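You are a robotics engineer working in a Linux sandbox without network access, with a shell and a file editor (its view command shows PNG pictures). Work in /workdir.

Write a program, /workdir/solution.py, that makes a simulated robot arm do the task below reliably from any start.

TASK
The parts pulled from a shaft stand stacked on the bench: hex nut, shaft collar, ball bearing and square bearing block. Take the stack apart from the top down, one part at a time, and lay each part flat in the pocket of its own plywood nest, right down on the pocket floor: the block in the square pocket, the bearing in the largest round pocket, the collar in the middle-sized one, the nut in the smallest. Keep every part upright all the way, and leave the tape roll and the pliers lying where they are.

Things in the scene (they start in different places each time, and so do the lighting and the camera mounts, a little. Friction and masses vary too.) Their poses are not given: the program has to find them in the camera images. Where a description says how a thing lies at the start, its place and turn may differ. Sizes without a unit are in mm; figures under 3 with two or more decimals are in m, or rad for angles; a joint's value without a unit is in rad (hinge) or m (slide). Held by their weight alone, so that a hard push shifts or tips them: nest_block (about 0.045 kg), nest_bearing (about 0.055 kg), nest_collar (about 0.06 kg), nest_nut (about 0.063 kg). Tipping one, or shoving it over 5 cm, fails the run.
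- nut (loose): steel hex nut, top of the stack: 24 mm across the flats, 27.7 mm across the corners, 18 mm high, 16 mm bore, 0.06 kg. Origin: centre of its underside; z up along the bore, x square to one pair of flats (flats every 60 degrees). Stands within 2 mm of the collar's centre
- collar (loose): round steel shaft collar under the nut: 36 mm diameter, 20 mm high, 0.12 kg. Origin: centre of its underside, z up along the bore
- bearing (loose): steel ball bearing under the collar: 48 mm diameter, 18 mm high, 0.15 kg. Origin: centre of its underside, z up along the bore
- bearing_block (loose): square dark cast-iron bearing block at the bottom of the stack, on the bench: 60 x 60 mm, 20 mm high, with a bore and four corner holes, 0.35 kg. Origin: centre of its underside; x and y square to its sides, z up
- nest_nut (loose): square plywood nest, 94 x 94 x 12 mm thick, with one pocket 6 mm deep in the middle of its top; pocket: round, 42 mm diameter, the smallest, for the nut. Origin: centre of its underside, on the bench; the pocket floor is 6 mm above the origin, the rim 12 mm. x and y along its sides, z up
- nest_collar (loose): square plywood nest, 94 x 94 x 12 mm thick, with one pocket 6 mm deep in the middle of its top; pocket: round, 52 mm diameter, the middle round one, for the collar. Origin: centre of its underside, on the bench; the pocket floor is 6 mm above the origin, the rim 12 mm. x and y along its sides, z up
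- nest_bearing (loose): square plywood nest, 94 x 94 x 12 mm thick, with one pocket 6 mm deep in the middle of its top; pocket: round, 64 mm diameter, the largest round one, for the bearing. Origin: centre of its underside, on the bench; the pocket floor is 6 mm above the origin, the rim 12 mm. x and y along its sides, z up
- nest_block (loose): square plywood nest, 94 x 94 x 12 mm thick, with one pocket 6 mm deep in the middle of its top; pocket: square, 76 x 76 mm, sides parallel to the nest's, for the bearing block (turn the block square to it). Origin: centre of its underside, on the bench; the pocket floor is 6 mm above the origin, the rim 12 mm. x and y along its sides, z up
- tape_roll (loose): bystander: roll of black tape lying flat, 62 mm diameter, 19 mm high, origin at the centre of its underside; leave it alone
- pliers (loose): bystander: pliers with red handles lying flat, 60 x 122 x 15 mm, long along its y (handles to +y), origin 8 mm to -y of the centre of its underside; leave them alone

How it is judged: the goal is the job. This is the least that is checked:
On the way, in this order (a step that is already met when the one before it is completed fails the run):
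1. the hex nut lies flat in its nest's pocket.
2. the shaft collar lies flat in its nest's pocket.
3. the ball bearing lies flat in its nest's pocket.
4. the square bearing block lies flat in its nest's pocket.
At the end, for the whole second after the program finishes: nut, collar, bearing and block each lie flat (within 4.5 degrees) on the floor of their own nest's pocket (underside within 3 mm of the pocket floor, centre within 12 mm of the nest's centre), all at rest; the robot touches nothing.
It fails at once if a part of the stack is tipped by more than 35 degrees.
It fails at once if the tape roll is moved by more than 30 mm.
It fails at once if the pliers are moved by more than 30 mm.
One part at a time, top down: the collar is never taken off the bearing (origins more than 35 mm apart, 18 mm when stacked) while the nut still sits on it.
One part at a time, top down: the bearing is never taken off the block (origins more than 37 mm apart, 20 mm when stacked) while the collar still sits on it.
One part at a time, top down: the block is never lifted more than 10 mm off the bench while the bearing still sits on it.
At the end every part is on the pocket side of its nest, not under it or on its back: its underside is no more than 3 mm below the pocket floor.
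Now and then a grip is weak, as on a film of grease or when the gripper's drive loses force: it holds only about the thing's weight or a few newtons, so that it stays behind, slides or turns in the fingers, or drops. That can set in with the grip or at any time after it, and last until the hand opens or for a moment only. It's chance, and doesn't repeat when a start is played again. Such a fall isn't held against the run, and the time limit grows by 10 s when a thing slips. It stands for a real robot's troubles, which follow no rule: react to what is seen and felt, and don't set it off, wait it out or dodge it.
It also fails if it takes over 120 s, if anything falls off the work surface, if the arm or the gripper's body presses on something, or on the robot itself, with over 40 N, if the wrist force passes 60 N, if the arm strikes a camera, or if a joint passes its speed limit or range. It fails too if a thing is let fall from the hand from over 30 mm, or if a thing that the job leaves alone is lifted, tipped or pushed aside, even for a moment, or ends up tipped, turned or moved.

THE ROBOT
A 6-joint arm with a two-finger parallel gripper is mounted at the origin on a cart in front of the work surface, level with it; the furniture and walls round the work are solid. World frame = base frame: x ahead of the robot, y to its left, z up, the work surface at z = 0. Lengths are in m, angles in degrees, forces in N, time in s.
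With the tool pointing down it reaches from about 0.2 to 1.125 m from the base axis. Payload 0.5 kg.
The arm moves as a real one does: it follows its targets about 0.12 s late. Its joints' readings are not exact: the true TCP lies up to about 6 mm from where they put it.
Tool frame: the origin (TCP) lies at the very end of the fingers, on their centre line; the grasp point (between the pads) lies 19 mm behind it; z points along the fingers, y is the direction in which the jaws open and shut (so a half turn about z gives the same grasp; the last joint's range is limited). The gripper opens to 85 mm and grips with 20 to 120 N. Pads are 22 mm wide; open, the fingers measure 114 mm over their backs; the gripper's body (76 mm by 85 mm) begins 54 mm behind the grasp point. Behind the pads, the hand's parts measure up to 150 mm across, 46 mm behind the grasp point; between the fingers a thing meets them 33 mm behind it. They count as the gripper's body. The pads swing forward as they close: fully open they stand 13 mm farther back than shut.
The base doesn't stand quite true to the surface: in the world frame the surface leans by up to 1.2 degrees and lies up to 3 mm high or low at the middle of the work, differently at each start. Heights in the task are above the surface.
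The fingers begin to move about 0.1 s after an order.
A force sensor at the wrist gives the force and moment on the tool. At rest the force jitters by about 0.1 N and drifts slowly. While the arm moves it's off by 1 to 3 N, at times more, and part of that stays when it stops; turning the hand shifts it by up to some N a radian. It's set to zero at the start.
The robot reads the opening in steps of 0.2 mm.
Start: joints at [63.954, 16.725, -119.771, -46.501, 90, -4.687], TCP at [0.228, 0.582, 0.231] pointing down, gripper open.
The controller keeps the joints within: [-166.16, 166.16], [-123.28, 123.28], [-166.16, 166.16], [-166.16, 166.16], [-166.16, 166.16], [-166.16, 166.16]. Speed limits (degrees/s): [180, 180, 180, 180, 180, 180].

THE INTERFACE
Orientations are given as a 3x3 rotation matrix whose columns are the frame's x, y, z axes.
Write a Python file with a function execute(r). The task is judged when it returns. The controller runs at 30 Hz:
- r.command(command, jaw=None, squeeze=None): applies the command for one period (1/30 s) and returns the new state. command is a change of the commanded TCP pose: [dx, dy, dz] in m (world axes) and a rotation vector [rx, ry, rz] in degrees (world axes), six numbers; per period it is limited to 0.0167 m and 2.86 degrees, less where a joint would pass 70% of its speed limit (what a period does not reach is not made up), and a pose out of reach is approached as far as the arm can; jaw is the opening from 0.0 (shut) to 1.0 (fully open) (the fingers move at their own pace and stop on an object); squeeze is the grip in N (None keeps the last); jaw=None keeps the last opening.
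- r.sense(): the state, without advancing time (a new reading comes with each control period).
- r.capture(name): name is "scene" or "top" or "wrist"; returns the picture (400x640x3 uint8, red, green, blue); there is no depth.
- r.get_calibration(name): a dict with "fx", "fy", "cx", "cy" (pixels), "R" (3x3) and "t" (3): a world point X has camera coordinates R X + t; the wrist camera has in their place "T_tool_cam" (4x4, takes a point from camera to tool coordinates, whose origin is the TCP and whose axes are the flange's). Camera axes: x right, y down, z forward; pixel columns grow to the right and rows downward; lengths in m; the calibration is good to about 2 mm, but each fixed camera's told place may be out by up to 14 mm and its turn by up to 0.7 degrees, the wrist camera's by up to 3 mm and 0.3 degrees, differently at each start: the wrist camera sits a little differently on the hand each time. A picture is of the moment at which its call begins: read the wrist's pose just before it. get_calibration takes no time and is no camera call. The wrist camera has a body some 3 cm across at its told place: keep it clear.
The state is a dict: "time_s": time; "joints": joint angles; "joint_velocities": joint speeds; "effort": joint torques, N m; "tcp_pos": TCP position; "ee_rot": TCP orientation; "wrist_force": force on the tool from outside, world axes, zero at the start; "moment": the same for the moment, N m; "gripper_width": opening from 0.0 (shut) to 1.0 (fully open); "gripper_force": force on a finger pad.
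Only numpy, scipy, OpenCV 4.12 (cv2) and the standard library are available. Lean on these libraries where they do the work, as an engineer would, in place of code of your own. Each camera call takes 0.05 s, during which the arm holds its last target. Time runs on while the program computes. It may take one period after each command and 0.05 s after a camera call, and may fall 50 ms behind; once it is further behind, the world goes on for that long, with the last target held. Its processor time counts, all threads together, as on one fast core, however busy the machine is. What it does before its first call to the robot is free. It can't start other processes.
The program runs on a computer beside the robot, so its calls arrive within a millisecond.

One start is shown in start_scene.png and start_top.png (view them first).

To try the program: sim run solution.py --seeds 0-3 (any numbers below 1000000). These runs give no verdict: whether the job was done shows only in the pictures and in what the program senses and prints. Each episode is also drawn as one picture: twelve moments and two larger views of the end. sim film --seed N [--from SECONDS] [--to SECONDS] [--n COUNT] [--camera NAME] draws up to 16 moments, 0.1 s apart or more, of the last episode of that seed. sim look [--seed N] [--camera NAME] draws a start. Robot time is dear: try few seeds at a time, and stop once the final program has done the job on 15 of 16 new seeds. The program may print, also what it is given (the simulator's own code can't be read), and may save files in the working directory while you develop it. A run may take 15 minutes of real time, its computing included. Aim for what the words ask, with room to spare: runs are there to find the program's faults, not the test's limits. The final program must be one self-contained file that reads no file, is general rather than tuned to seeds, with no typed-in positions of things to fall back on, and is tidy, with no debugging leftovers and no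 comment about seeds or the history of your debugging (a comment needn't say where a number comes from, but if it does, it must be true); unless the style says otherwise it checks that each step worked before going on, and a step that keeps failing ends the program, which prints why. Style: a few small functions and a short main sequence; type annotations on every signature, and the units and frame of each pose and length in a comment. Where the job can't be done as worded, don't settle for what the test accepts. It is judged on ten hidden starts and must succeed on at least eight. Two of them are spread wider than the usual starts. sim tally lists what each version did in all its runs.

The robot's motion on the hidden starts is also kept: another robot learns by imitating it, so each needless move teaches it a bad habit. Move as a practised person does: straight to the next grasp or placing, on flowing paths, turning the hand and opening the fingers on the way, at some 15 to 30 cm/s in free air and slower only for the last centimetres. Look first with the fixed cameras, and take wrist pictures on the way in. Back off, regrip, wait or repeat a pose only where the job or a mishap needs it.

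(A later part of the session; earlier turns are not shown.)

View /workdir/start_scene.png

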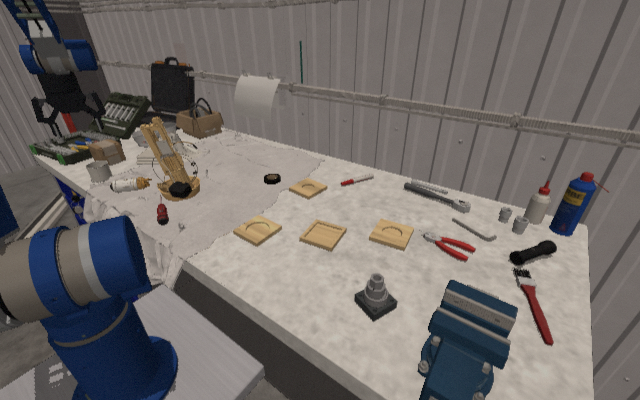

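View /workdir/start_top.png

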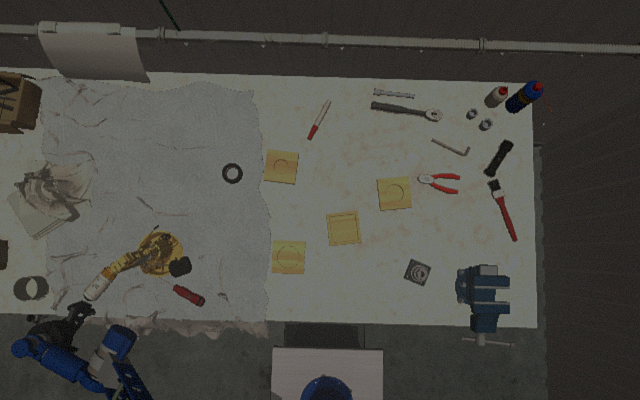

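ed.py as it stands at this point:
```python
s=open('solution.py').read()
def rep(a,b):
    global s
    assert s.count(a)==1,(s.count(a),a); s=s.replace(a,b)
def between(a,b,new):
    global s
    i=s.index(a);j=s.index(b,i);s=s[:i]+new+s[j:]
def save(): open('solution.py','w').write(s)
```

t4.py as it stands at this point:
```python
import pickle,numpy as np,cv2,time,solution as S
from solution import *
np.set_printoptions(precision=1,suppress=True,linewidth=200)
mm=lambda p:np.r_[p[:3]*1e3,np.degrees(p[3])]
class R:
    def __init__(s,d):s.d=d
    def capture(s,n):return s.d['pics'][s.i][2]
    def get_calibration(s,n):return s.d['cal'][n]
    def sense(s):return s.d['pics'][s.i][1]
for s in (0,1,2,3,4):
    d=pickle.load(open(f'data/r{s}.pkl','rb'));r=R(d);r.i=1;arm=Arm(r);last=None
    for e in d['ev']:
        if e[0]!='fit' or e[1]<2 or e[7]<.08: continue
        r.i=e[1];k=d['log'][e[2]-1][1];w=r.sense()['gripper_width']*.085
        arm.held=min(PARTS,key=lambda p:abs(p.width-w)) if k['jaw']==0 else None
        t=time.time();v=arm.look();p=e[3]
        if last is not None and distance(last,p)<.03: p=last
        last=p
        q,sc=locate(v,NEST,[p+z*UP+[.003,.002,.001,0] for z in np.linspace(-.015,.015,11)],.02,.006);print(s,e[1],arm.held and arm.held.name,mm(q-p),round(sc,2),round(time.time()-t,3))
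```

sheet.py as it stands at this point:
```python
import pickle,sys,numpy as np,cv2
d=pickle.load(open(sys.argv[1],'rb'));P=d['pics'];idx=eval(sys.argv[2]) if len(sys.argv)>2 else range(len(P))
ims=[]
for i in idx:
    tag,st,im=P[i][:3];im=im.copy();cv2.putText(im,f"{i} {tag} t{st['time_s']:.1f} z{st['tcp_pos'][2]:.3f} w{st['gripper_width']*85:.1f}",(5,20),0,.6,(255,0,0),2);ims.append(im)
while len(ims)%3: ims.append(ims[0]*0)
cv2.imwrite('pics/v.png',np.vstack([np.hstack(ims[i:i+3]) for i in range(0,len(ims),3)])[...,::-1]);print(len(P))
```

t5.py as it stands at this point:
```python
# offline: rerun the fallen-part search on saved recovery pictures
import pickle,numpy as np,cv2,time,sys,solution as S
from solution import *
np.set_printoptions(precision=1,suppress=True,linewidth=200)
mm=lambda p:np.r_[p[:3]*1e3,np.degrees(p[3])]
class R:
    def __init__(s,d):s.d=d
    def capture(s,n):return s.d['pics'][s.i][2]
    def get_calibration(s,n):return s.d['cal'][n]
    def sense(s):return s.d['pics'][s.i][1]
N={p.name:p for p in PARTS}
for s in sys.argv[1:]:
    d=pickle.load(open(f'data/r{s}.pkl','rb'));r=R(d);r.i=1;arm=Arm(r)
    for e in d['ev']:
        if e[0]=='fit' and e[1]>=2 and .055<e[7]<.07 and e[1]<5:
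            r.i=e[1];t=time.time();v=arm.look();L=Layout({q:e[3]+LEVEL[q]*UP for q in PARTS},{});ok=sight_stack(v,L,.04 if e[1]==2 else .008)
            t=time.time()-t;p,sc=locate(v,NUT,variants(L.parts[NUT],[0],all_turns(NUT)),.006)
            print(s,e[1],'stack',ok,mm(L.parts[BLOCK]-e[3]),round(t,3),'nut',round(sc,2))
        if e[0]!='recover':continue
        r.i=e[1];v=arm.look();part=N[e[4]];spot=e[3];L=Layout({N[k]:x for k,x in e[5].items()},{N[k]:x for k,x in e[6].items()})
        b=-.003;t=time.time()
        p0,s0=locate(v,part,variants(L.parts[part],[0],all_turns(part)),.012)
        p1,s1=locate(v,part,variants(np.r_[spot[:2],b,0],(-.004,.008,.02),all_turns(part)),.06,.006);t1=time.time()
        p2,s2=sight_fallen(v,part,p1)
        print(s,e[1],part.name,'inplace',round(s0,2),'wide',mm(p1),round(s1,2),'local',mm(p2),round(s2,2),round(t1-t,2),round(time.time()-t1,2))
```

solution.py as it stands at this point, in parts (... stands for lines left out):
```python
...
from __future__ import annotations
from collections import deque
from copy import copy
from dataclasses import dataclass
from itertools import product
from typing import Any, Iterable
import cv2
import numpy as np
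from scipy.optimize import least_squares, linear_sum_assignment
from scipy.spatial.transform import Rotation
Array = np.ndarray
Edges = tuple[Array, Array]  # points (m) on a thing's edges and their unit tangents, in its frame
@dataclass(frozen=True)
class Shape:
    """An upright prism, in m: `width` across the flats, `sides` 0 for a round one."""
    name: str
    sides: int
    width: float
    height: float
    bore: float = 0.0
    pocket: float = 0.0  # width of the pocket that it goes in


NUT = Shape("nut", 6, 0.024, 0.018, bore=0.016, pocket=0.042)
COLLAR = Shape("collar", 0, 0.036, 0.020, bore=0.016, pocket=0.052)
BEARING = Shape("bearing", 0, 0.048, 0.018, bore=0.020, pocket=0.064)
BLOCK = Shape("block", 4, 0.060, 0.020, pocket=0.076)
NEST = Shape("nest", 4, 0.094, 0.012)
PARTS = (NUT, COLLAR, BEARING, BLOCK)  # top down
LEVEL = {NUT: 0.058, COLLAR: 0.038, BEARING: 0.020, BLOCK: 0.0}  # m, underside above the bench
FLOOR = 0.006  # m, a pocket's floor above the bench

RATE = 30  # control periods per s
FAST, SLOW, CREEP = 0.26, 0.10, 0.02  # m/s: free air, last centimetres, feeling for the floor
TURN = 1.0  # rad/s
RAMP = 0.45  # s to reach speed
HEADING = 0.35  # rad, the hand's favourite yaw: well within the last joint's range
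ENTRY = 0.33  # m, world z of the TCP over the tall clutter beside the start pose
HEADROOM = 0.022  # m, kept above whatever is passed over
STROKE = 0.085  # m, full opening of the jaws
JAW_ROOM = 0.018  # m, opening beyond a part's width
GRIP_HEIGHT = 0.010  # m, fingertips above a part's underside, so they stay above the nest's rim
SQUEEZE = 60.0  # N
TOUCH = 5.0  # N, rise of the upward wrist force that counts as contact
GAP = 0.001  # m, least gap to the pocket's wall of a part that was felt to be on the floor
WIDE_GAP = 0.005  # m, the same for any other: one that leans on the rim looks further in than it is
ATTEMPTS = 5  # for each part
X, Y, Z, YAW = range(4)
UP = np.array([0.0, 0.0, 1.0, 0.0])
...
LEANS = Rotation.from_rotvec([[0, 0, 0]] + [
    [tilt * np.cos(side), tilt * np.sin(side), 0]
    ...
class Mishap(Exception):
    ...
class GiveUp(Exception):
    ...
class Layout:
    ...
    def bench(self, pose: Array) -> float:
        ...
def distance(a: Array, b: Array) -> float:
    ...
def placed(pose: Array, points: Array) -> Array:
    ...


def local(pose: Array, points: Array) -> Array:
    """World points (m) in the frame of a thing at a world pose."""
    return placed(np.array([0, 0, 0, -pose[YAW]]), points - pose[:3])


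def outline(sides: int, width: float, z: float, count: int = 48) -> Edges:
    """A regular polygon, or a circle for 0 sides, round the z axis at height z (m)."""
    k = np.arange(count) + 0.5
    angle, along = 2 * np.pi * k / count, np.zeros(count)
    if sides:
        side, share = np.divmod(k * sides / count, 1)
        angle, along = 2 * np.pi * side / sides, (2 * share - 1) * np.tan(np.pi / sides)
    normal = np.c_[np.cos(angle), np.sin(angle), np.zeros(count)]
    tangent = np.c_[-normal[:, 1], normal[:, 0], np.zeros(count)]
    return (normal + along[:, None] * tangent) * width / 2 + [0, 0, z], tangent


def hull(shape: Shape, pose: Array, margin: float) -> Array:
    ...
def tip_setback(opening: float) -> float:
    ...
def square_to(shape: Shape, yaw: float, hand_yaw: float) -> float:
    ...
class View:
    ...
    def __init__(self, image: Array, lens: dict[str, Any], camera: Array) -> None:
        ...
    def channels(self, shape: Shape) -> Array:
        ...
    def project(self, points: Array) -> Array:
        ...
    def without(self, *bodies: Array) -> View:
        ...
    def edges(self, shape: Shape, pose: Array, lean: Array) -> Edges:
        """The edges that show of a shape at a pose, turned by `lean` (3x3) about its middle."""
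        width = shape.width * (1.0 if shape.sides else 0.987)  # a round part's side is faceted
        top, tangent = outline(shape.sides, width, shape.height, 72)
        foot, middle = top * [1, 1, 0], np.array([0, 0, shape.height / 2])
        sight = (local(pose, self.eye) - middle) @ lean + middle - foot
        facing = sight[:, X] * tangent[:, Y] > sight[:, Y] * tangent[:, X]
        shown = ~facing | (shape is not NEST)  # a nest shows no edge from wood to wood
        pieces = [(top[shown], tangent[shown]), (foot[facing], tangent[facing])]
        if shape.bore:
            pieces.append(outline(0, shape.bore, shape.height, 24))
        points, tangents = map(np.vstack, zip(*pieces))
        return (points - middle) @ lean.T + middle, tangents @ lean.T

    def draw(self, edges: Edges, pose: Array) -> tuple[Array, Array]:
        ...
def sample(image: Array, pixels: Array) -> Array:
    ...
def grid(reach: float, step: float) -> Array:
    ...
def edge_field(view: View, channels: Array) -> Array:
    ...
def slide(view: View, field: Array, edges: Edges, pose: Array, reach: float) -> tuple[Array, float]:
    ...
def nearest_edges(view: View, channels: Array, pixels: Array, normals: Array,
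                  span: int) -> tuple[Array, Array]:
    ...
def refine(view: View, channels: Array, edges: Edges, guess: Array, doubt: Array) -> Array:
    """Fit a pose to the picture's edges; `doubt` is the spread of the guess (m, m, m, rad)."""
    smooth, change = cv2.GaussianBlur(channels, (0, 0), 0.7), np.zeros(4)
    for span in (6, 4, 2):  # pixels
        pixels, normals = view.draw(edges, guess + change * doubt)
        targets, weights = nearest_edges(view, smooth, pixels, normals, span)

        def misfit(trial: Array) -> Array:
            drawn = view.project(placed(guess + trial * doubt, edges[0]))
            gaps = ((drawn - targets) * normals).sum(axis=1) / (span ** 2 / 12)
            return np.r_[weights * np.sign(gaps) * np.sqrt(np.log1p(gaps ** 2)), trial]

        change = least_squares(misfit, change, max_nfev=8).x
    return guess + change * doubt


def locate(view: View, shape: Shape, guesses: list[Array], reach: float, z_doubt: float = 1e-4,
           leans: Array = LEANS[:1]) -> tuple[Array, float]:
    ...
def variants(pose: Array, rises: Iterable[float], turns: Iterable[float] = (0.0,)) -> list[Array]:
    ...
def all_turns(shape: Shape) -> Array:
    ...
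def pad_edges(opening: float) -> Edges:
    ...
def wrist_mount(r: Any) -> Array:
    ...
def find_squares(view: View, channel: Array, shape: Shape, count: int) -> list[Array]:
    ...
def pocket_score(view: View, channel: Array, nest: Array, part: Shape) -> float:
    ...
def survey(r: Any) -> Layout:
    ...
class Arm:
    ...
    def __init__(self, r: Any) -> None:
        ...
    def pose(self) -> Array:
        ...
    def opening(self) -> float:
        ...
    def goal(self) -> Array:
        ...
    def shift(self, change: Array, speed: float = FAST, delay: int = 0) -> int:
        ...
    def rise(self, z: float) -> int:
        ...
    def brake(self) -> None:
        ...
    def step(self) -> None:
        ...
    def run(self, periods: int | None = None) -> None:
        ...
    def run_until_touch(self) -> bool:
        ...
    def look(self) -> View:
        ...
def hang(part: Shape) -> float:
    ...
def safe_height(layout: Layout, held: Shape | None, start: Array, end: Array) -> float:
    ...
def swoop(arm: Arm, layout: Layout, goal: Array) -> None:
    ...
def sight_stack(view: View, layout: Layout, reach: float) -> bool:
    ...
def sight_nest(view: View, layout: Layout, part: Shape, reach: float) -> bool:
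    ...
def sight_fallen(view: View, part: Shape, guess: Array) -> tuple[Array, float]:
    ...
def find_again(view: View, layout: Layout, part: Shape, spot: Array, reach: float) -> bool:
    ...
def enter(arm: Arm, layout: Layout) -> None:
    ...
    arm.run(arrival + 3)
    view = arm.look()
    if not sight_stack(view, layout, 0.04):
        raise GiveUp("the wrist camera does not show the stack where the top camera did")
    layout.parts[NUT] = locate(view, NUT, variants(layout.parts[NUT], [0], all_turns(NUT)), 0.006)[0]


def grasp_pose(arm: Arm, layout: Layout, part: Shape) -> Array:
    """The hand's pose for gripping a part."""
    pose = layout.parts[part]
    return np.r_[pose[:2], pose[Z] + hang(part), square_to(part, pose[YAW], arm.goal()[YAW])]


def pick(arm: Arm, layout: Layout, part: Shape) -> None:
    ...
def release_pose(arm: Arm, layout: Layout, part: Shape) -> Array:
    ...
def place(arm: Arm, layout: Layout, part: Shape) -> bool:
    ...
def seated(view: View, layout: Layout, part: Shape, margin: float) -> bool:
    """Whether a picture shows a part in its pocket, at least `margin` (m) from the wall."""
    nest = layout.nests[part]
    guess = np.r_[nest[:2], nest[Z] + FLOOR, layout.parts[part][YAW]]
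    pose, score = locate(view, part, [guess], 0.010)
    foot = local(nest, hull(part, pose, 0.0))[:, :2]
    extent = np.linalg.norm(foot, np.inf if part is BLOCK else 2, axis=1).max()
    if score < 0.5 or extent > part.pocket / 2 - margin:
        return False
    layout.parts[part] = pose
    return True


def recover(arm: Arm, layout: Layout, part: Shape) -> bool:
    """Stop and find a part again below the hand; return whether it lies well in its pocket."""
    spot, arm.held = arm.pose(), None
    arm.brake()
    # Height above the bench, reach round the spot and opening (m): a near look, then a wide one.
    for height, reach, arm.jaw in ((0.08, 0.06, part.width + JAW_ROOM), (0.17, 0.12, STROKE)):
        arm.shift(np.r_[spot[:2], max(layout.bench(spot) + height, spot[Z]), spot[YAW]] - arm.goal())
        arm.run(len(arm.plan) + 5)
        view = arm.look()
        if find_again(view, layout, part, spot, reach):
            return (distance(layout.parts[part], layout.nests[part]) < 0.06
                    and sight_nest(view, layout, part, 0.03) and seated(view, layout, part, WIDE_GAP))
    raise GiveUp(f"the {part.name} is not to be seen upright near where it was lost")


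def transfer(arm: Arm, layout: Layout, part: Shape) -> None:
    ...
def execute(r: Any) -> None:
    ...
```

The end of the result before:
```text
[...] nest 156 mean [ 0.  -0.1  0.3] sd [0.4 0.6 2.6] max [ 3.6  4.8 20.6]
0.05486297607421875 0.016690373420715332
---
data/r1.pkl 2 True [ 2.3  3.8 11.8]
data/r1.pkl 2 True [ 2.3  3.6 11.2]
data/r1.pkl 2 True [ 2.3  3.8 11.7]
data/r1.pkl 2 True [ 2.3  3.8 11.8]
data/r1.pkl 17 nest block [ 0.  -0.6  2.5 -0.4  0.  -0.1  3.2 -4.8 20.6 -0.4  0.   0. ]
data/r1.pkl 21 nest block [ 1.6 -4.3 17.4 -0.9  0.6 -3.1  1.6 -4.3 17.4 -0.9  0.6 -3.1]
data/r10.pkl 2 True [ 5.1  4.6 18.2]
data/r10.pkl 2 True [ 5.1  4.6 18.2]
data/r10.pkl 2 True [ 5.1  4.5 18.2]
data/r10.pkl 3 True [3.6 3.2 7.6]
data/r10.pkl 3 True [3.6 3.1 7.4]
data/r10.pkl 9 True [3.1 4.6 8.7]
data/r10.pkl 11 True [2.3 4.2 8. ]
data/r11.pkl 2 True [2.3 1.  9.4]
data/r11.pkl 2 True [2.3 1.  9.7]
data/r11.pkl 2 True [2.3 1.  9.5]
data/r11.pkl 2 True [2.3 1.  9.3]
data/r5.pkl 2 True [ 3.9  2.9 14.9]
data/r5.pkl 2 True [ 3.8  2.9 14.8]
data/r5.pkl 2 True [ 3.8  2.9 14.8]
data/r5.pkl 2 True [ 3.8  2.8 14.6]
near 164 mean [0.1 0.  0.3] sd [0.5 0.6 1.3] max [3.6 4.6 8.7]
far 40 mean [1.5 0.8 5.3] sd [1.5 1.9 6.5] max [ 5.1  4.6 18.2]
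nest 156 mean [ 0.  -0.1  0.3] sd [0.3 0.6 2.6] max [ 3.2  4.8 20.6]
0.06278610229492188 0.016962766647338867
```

```bash
cd /workdir; python3 - <<'E'
from ed import *
rep('''shown = ~facing | (shape is not NEST)  # a nest shows no edge from wood to wood''','''shown = ~facing | (shape not in (NEST, BLOCK))  # of these only the silhouette is distinct''')
save()
E
python3 t6.py | tail -30; sed -i 's/for span in (6, 4, 2)/for span in (4, 3, 2)/; s|(span \*\* 2 / 12)|(span ** 2 / 10)|' solution.py; echo; python3 t6.py | tail
```

```text
data/r1.pkl 17 nest block [ 0.  -0.6  2.5 -0.4  0.  -0.1  3.2 -4.8 20.6 -0.4  0.   0. ]
data/r1.pkl 21 nest block [ 1.6 -4.3 17.4 -0.9  0.6 -3.1  1.6 -4.3 17.4 -0.9  0.6 -3.1]
data/r10.pkl 2 True [ 4.5  4.1 16.2]
data/r10.pkl 2 True [ 4.6  4.1 16.4]
data/r10.pkl 2 True [ 4.5  4.  15.9]
near 164 mean [-0. -0. -0.] sd [0.2 0.3 0.3] max [0.4 1.1 1.1]
far 40 mean [ 0.8 -0.1  1.6] sd [1.1 1.4 4.3] max [ 4.6  4.1 16.4]
nest 156 mean [ 0.  -0.1  0.3] sd [0.3 0.6 2.6] max [ 3.2  4.8 20.6]
0.05095362663269043 0.01528787612915039

data/r1.pkl 17 nest block [-0.6  0.1  2.2 -0.  -0.  -0.1  3.6 -4.8 20.6  0.   0.   0. ]
data/r1.pkl 21 nest block [ 1.6 -4.3 17.4 -0.9  0.7 -3.1  1.6 -4.3 17.4 -0.9  0.7 -3.1]
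data/r9.pkl 8 True [ -3.9  -4.8 -10.3]
near 164 mean [-0.1 -0.1 -0.1] sd [0.3 0.5 0.9] max [ 3.9  4.8 10.3]
far 40 mean [ 0.5 -0.4  0.6] sd [0.2 0.8 1.4] max [0.9 1.7 3.1]
nest 156 mean [ 0.  -0.1  0.3] sd [0.4 0.6 2.6] max [ 3.6  4.8 20.6]
0.042311906814575195 0.01555478572845459
```

```bash
cd /workdir; cat > t7.py <<'E'
exec(open('t6.py').read().split('rng=')[0])
ims=[]
for s,i,dl in((9,8,[-.0039,-.0048,-.0103,0]),(10,2,[.0045,.0041,.0162,0])):
    d=pickle.load(open(f'data/r{s}.pkl','rb'));r=R(d);r.i=1;arm=Arm(r)
    B=[e for e in d['ev'] if e[0]=='fit' and e[1]>=2 and .055<e[7]<.07];B=[e for e in B if distance(e[3],B[0][3])<.008];ref=np.median([e[3] for e in B[1:]],0)
    r.i=i;v=arm.look();im=cv2.resize(d['pics'][i][2],None,fx=4,fy=4,interpolation=cv2.INTER_CUBIC);F=edge_field(v,v.tones)
    for p,c in((ref,(0,255,0)),(ref+dl,(255,0,0))):
        E=v.edges(BLOCK,p,LEANS[0]);print(slide(v,F,E,p,.001)[1])
        for x in v.draw(E,p)[0]: cv2.circle(im,tuple((x*4+1.5).round().astype(int).tolist()),2,c,-1)
    ims.append(im[360:1160,960:1760])
cv2.imwrite('pics/v.png',np.hstack(ims)[...,::-1])
E
python3 t7.py
```

View /workdir/pics/v.png

```text
0.7704673409461975
0.7431227564811707
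0.9321736097335815
0.8841071128845215
```

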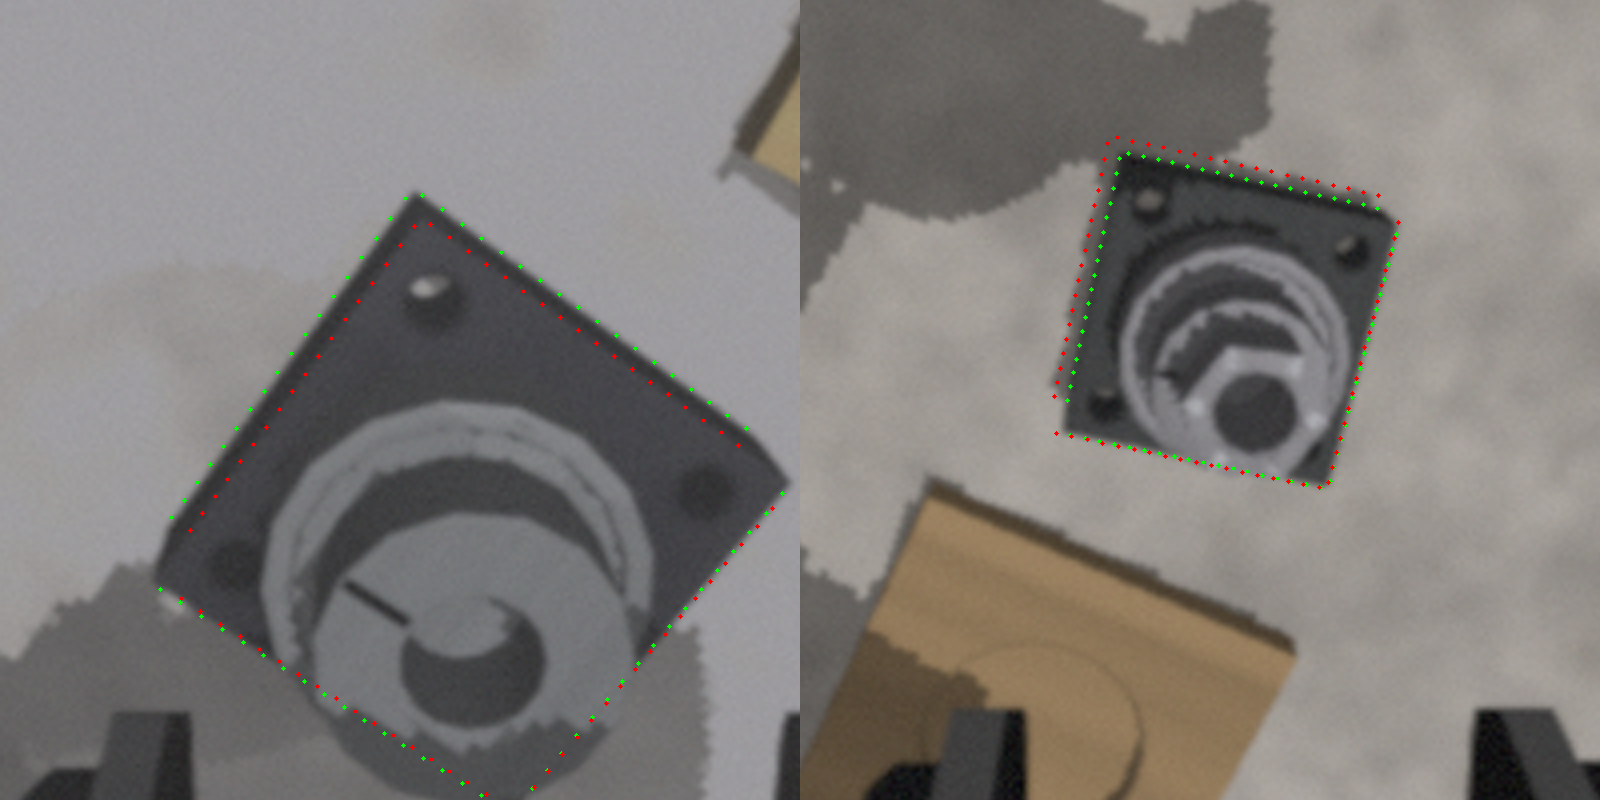

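```bash
cd /workdir; cat > t8.py <<'E'
exec(open('t6.py').read().split('rng=')[0])
acc={}
for s in (9,10,11,8,5):
    d=pickle.load(open(f'data/r{s}.pkl','rb'));r=R(d);r.i=1;arm=Arm(r)
    B=[e for e in d['ev'] if e[0]=='fit' and e[1]>=2 and .055<e[7]<.07];B=[e for e in B if distance(e[3],B[0][3])<.008];ref=np.median([e[3] for e in B[1:]],0)
    r.i=B[-1][1];v=arm.look();F=edge_field(v,v.tones)
    for o in np.arange(.02,.0255,.0005):
        for dia in (.006,.007,.008,.009):
            p,t=outline(0,dia,.02,12);E=(np.vstack([p+[a*o,b*o,0] for a in(-1,1) for b in(-1,1)]),np.tile(t,(4,1)))
            acc[round(o,4),dia]=acc.get((round(o,4),dia),0)+slide(v,F,E,ref,0)[1]/5
print(sorted(acc.items(),key=lambda x:-x[1])[:6])
E
python3 t8.py
```

```text
[((np.float64(0.022), 0.008), 0.6490170240402222), ((np.float64(0.022), 0.007), 0.6362761616706849), ((np.float64(0.0225), 0.008), 0.6290482819080353), ((np.float64(0.022), 0.009), 0.605521047115326), ((np.float64(0.0225), 0.009), 0.6011729180812836), ((np.float64(0.0225), 0.007), 0.5949455678462983)]
```

```bash
cd /workdir; python3 - <<'E'
from ed import *
between('    bore: float = 0.0','NEST = Shape','''    pocket: float = 0.0  # width of the pocket that it goes in
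    holes: tuple[tuple[float, float, float], ...] = ()  # x, y and diameter of those that show on top


NUT = Shape("nut", 6, 0.024, 0.018, pocket=0.042, holes=((0, 0, 0.016),))
COLLAR = Shape("collar", 0, 0.036, 0.020, pocket=0.052, holes=((0, 0, 0.016),))
BEARING = Shape("bearing", 0, 0.048, 0.018, pocket=0.064, holes=((0, 0, 0.020),))
BLOCK = Shape("block", 4, 0.060, 0.020, pocket=0.076,
              holes=tuple(product((-0.022, 0.022), (-0.022, 0.022), (0.008,))))
''')
between('        shown = ~facing','        points, tangents = map','''        # The silhouette counts most: the top's inner edge is often faint, and on a nest unseen.
        shown = ~facing | ((np.arange(len(top)) % 2 == 0) & (shape is not NEST))
        pieces = [(top[shown], tangent[shown]), (foot[facing], tangent[facing])]
        for x, y, diameter in shape.holes:
            rim, along = outline(0, diameter, shape.height, round(diameter / 0.0008))
            pieces.append((rim + [x, y, 0], along))
''')
between('def grasp_pose','def pick','''def finger_room(layout: Layout, part: Shape, yaw: float) -> float:
    """Least gap (m) from the fingertips, open round a part at a hand's yaw (rad), to anything
    that stands as high as they do."""
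    pose, reach = layout.parts[part], part.width / 2 + np.array([0, JAW_ROOM / 2 + 0.01])
    tips = placed(np.r_[pose[:3], yaw], np.array(list(product((-0.011, 0, 0.011), [*reach, *-reach], [0]))))
    things = [(NEST, nest) for nest in layout.nests.values()] + list(layout.parts.items())
    return min((extents(shape, at, tips).min() - shape.width / 2 for shape, at in things
                if shape is not part and at[Z] + shape.height > pose[Z] + GRIP_HEIGHT - 0.003),
               default=np.inf)


def grasp_pose(arm: Arm, layout: Layout, part: Shape) -> Array:
    """The hand's pose for gripping a part; for a fallen one, turned to where the fingers fit."""
    pose = layout.parts[part]
    yaw, z = square_to(part, pose[YAW], arm.goal()[YAW]), pose[Z] + hang(part)
    if part not in layout.stack:
        yaws = yaw + np.arange(-6, 7) * 2 * np.pi / (part.sides or 24)
        yaw = max(yaws[np.abs(yaws - HEADING) < 1.65], key=lambda other: min(
            finger_room(layout, part, other), 0.005) - 0.001 * abs(other - yaw))
        if finger_room(layout, part, yaw) < 0:  # then grip just high enough to clear a nest
            z += 0.004
    return np.r_[pose[:2], z, yaw]


''')
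rep('''def outline(''','''def extents(shape: Shape, pose: Array, points: Array) -> Array:
    """How far (m) world points lie from the axis of a shape at a world pose, to compare with
    half its width: for a square, along the nearer of its axes."""
    return np.linalg.norm(local(pose, points)[:, :2], np.inf if shape.sides == 4 else 2, axis=1)


def outline(''')
rep('''    foot = local(nest, hull(part, pose, 0.0))[:, :2]
    extent = np.linalg.norm(foot, np.inf if part is BLOCK else 2, axis=1).max()
    if score < 0.5 or extent > part.pocket / 2 - margin:''','''    if score < 0.45 or extents(part, nest, hull(part, pose, 0.0)).max() > part.pocket / 2 - margin:''')
rep('''            return (distance(layout.parts[part], layout.nests[part]) < 0.06
                    and sight_nest(view, layout, part, 0.03) and seated(view, layout, part, WIDE_GAP))
''','''            for other in PARTS:  # the fall may have knocked a nest
                if distance(layout.parts[part], layout.nests[other]) < 0.12:
                    sight_nest(view, layout, other, 0.03)
            return (distance(layout.parts[part], layout.nests[part]) < 0.01
                    and seated(view, layout, part, WIDE_GAP))
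''')
save()
E
sed -i 's/for k in range(4):\n            g=/X/' t6.py; sed -i '0,/for k in range(4)/s//for k in range(12)/' t6.py; python3 t6.py | tail
sed -i 's/L=Layout({q:e\[3\]+LEVEL\[q\]\*UP for q in PARTS},{})/L=Layout({q:e[3]+LEVEL[q]*UP for q in PARTS},{},set(PARTS))/; s/for k,x in e\[6\].items()})/for k,x in e[6].items()},set())/' t5.py; python3 t5.py 0 1 2 3 5 6 7 8 9 10 11 | grep -v ' 2 stack'
```

```text
data/r1.pkl 13 nest block [  0.   -0.    0.    0.    0.   -0.   -0.   -0.    0.   -3.    4.5 -20.6]
data/r1.pkl 17 nest block [-1.   0.1  0.  -0.4  0.  -2.2  0.1 -0.6  0.4  0.  -0.6  0.3]
data/r1.pkl 21 nest block [ 2.2 -4.3 18.1  0.   0.   0.  -0.3  0.6 -2.4 -0.3  0.6 -2.4]
near 492 mean [ 0.  -0.1 -0. ] sd [0.1 0.2 0.4] max [0.4 0.8 1.1]
far 120 mean [ 0.5 -0.4  0.5] sd [0.3 0.7 1.3] max [1.  1.6 3.2]
nest 156 mean [-0.   0.  -0.1] sd [0.3 0.5 2.2] max [ 3.   4.5 20.6]
0.12925148010253906 0.01950395107269287
0 3 stack True [0.  0.  0.1 0. ] 0.023 nut 0.63
1 3 stack True [-0.   0.   0.1  0.1] 0.025 nut 0.75
1 15 block inplace 0.85 wide [659.4 197.7   2.3  82.2] 0.85 local [659.4 197.7   2.3  82.2] 0.85 0.38 0.34
1 19 block inplace 0.87 wide [658.9 202.2   2.5  82. ] 0.86 local [658.9 202.2   2.5  82. ] 0.86 0.29 0.35
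2 3 stack True [ 0.1 -0.   0.2  0.1] 0.024 nut 0.76
2 10 bearing inplace 0.84 wide [560.9 316.8  20.3   0. ] 0.84 local [560.9 316.8  20.3   0. ] 0.84 0.04 0.11
3 3 stack True [ 0.  -0.   0.1  0. ] 0.025 nut 0.6
3 15 block inplace 0.69 wide [534.7 170.1   2.3  83. ] 0.69 local [534.7 170.1   2.2  83. ] 0.69 0.32 0.34
5 3 stack True [ 0.  -0.1 -0.2 -0. ] 0.021 nut 0.85
5 5 nut inplace 0.0 wide [477.  329.6   8.7   2.7] 0.88 local [477.  329.6   8.7   2.7] 0.88 0.11 0.27
5 8 collar inplace 0.0 wide [444.7  66.2   3.   -0. ] 0.93 local [444.7  66.2   3.   -0. ] 0.93 0.03 0.11
5 10 bearing inplace 0.0 wide [633.6 138.6  -0.9   0. ] 0.92 local [633.6 138.5  -1.    0. ] 0.92 0.03 0.1
5 15 block inplace 0.05 wide [ 552.5 -139.7   -5.     1.9] 0.88 local [ 552.5 -139.7   -5.     1.9] 0.89 0.29 0.32
5 17 block inplace 0.35 wide [ 552.4 -139.7   -5.1    1.9] 0.9 local [ 552.4 -139.7   -5.1    2. ] 0.9 0.29 0.33
5 19 block inplace 0.21 wide [ 553.8 -167.4   -5.4   87. ] 0.92 local [ 553.8 -167.4   -5.4   87. ] 0.92 0.29 0.34
5 21 block inplace 0.21 wide [ 554.  -196.7   -6.    80.1] 0.9 local [ 554.  -196.7   -6.    80.1] 0.9 0.31 0.35
6 3 stack True [ 0.   0.1  0.2 -0. ] 0.018 nut 0.84
6 4 nut inplace 0.4 wide [652.3 -97.1  -5.5  27.9] 0.38 local [651.3 -98.5  -9.1  27. ] 0.37 0.11 0.27
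6 7 nut inplace 0.4 wide [ 652.4 -107.2  -15.8   29.8] 0.4 local [ 652.5 -106.   -12.8   29.5] 0.4 0.11 0.26
6 9 nut inplace 0.39 wide [ 657.6 -114.   -13.2   29. ] 0.48 local [ 657.7 -114.2  -13.    24.4] 0.45 0.11 0.27
6 11 nut inplace 0.35 wide [659.8 -80.1  14.6  48.1] 0.37 local [663.7 -81.6  18.6  44.7] 0.53 0.11 0.27
6 13 nut inplace 0.42 wide [652.3 -81.9  -1.1   4.8] 0.47 local [646.4 -82.3  -6.6  -3.2] 0.62 0.11 0.28
7 3 stack True [ 0.1  0.   0.  -0. ] 0.021 nut 0.72
7 4 nut inplace 0.26 wide [ 467.2 -171.8   -2.9   -4.8] 0.74 local [ 467.2 -171.8   -2.8   -4.6] 0.74 0.11 0.27
7 9 collar inplace 0.0 wide [559.1 175.7   6.3  -0. ] 0.86 local [559.1 175.7   6.3  -0. ] 0.86 0.04 0.1
7 14 bearing inplace 0.09 wide [551.8 -36.1   2.8   0. ] 0.6 local [552.1 -36.4   2.4   0. ] 0.82 0.04 0.11
7 19 block inplace 0.16 wide [466.9 -23.9  -1.3  19.8] 0.85 local [466.9 -23.9  -1.3  19.8] 0.85 0.29 0.33
8 3 stack True [ 0.1 -0.   0.   0. ] 0.019 nut 0.75
8 5 nut inplace 0.0 wide [452.2 -80.    4.3  38.8] 0.89 local [452.2 -80.    4.2  38.7] 0.89 0.11 0.27
8 10 collar inplace 0.0 wide [647.4  80.9  -1.5  -0. ] 0.62 local [647.7  81.1   0.4  -0. ] 0.86 0.03 0.1
8 15 bearing inplace 0.29 wide [ 559.4 -150.6   -2.    -0. ] 0.69 local [ 559.5 -150.5   -2.    -0. ] 0.69 0.04 0.11
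8 17 bearing inplace 0.68 wide [ 558.1 -149.3   -2.     0. ] 0.68 local [ 558.1 -149.3   -2.     0. ] 0.68 0.03 0.1
8 23 block inplace 0.0 wide [470.5 144.6   7.1   3.6] 0.85 local [470.8 145.4   8.3   3. ] 0.91 0.33 0.33
9 3 stack True [-0.  -0.  -0.2  0. ] 0.021 nut 0.86
9 4 nut inplace 0.0 wide [535.4 110.   -3.4   4.7] 0.86 local [535.4 110.   -3.4   4.8] 0.86 0.11 0.31
9 9 collar inplace 0.69 wide [542.4 -94.5  34.5   0. ] 0.69 local [542.4 -94.5  34.5   0. ] 0.69 0.04 0.11
9 13 collar inplace 0.82 wide [ 504.1 -210.6    3.6   -0. ] 0.88 local [ 504.1 -210.6    3.6   -0. ] 0.88 0.04 0.11
9 18 bearing inplace 0.0 wide [606.1  69.8  -4.7   0. ] 0.81 local [606.1  69.8  -4.6   0. ] 0.8 0.03 0.11
9 23 block inplace 0.06 wide [ 663.5 -129.9    2.9   15.5] 0.92 local [ 663.5 -129.9    2.9   15.5] 0.92 0.34 0.35
10 3 stack True [0.  0.  0.  0.2] 0.021 nut 0.79
10 5 nut inplace 0.0 wide [559.2  97.7   5.5  18.1] 0.87 local [559.2  97.7   5.5  18.1] 0.87 0.12 0.28
10 10 collar inplace 0.78 wide [ 528.3 -104.7   18.6    0. ] 0.45 local [ 528.  -105.8   35.8    0. ] 0.78 0.04 0.11
10 15 bearing inplace 0.07 wide [ 590.7 -102.1    2.1   -0. ] 0.74 local [ 590.9 -102.3    1.6    0. ] 0.87 0.04 0.11
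10 17 bearing inplace 0.71 wide [ 591.4 -101.5    2.1   -0. ] 0.71 local [ 591.4 -101.5    2.7    0. ] 0.82 0.04 0.11
10 19 bearing inplace 0.71 wide [ 591.4 -101.3    2.6   -0. ] 0.71 local [ 591.3 -101.7    2.1    0. ] 0.83 0.04 0.11
10 21 bearing inplace 0.71 wide [ 591.4 -101.3    2.6   -0. ] 0.71 local [ 591.3 -101.7    2.1    0. ] 0.82 0.04 0.11
10 23 bearing inplace 0.7 wide [ 591.3 -101.3    2.6    0. ] 0.7 local [ 591.2 -101.8    1.8    0. ] 0.84 0.04 0.11
11 3 stack True [-1.7 -1.3 -6.  -0.1] 0.021 nut 0.82
11 4 nut inplace 0.78 wide [456.9 146.4  -0.2  24.9] 0.44 local [457.3 145.2  -0.4  24.9] 0.5 0.12 0.28
11 6 nut inplace 0.17 wide [467.   -3.1  -5.   26.2] 0.8 local [467.   -3.1  -4.9  26.2] 0.8 0.12 0.28
11 11 collar inplace 0.16 wide [553.9 -53.9  -7.3  -0. ] 0.88 local [553.9 -53.9  -7.3  -0. ] 0.88 0.04 0.1
11 13 collar inplace 0.89 wide [554.  -53.9  -6.9  -0. ] 0.89 local [554.  -53.9  -6.8  -0. ] 0.89 0.04 0.1
11 15 collar inplace 0.89 wide [554.  -53.9  -6.9  -0. ] 0.88 local [554.  -53.9  -6.9  -0. ] 0.88 0.05 0.13
11 17 collar inplace 0.9 wide [554.  -53.9  -7.    0. ] 0.89 local [554.  -53.9  -7.    0. ] 0.9 0.04 0.11
11 19 collar inplace 0.9 wide [553.9 -53.9  -7.1   0. ] 0.89 local [553.9 -53.9  -7.1  -0. ] 0.89 0.04 0.11
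```

```bash
cd /workdir; cat > t9.py <<'E'
exec(open('t6.py').read().split('rng=')[0])
ims=[]
for s,i in((1,13),(3,13),(0,13),(2,15),(5,23),(7,21)):
    d=pickle.load(open(f'data/r{s}.pkl','rb'));r=R(d);r.i=1;arm=Arm(r);r.i=i;arm.held=BLOCK;v=arm.look()
    w=v.tones[...,1]/(v.tones[...,0]+.02);print(np.percentile(w[w>.15],[5,25,50,90])*100)
    a=np.dstack([np.clip(w,0,1)*255]*3).astype('u1');a[v.clear==0,2]=120
    ims.append(np.vstack([d['pics'][i][2][100:340,190:510],a[100:340,190:510]]))
cv2.imwrite('pics/v.png',np.hstack(ims)[...,::-1])
E
python3 t9.py
```

View /workdir/pics/v.png

```text
[20.8 49.9 55.1 59.7]
[38.9 51.7 61.8 64.3]
[35.5 52.9 58.2 62.4]
[38.2 55.4 60.4 62.6]
[ 15.3  16.8  64.9 122. ]
[38.  57.5 60.2 65.2]
```

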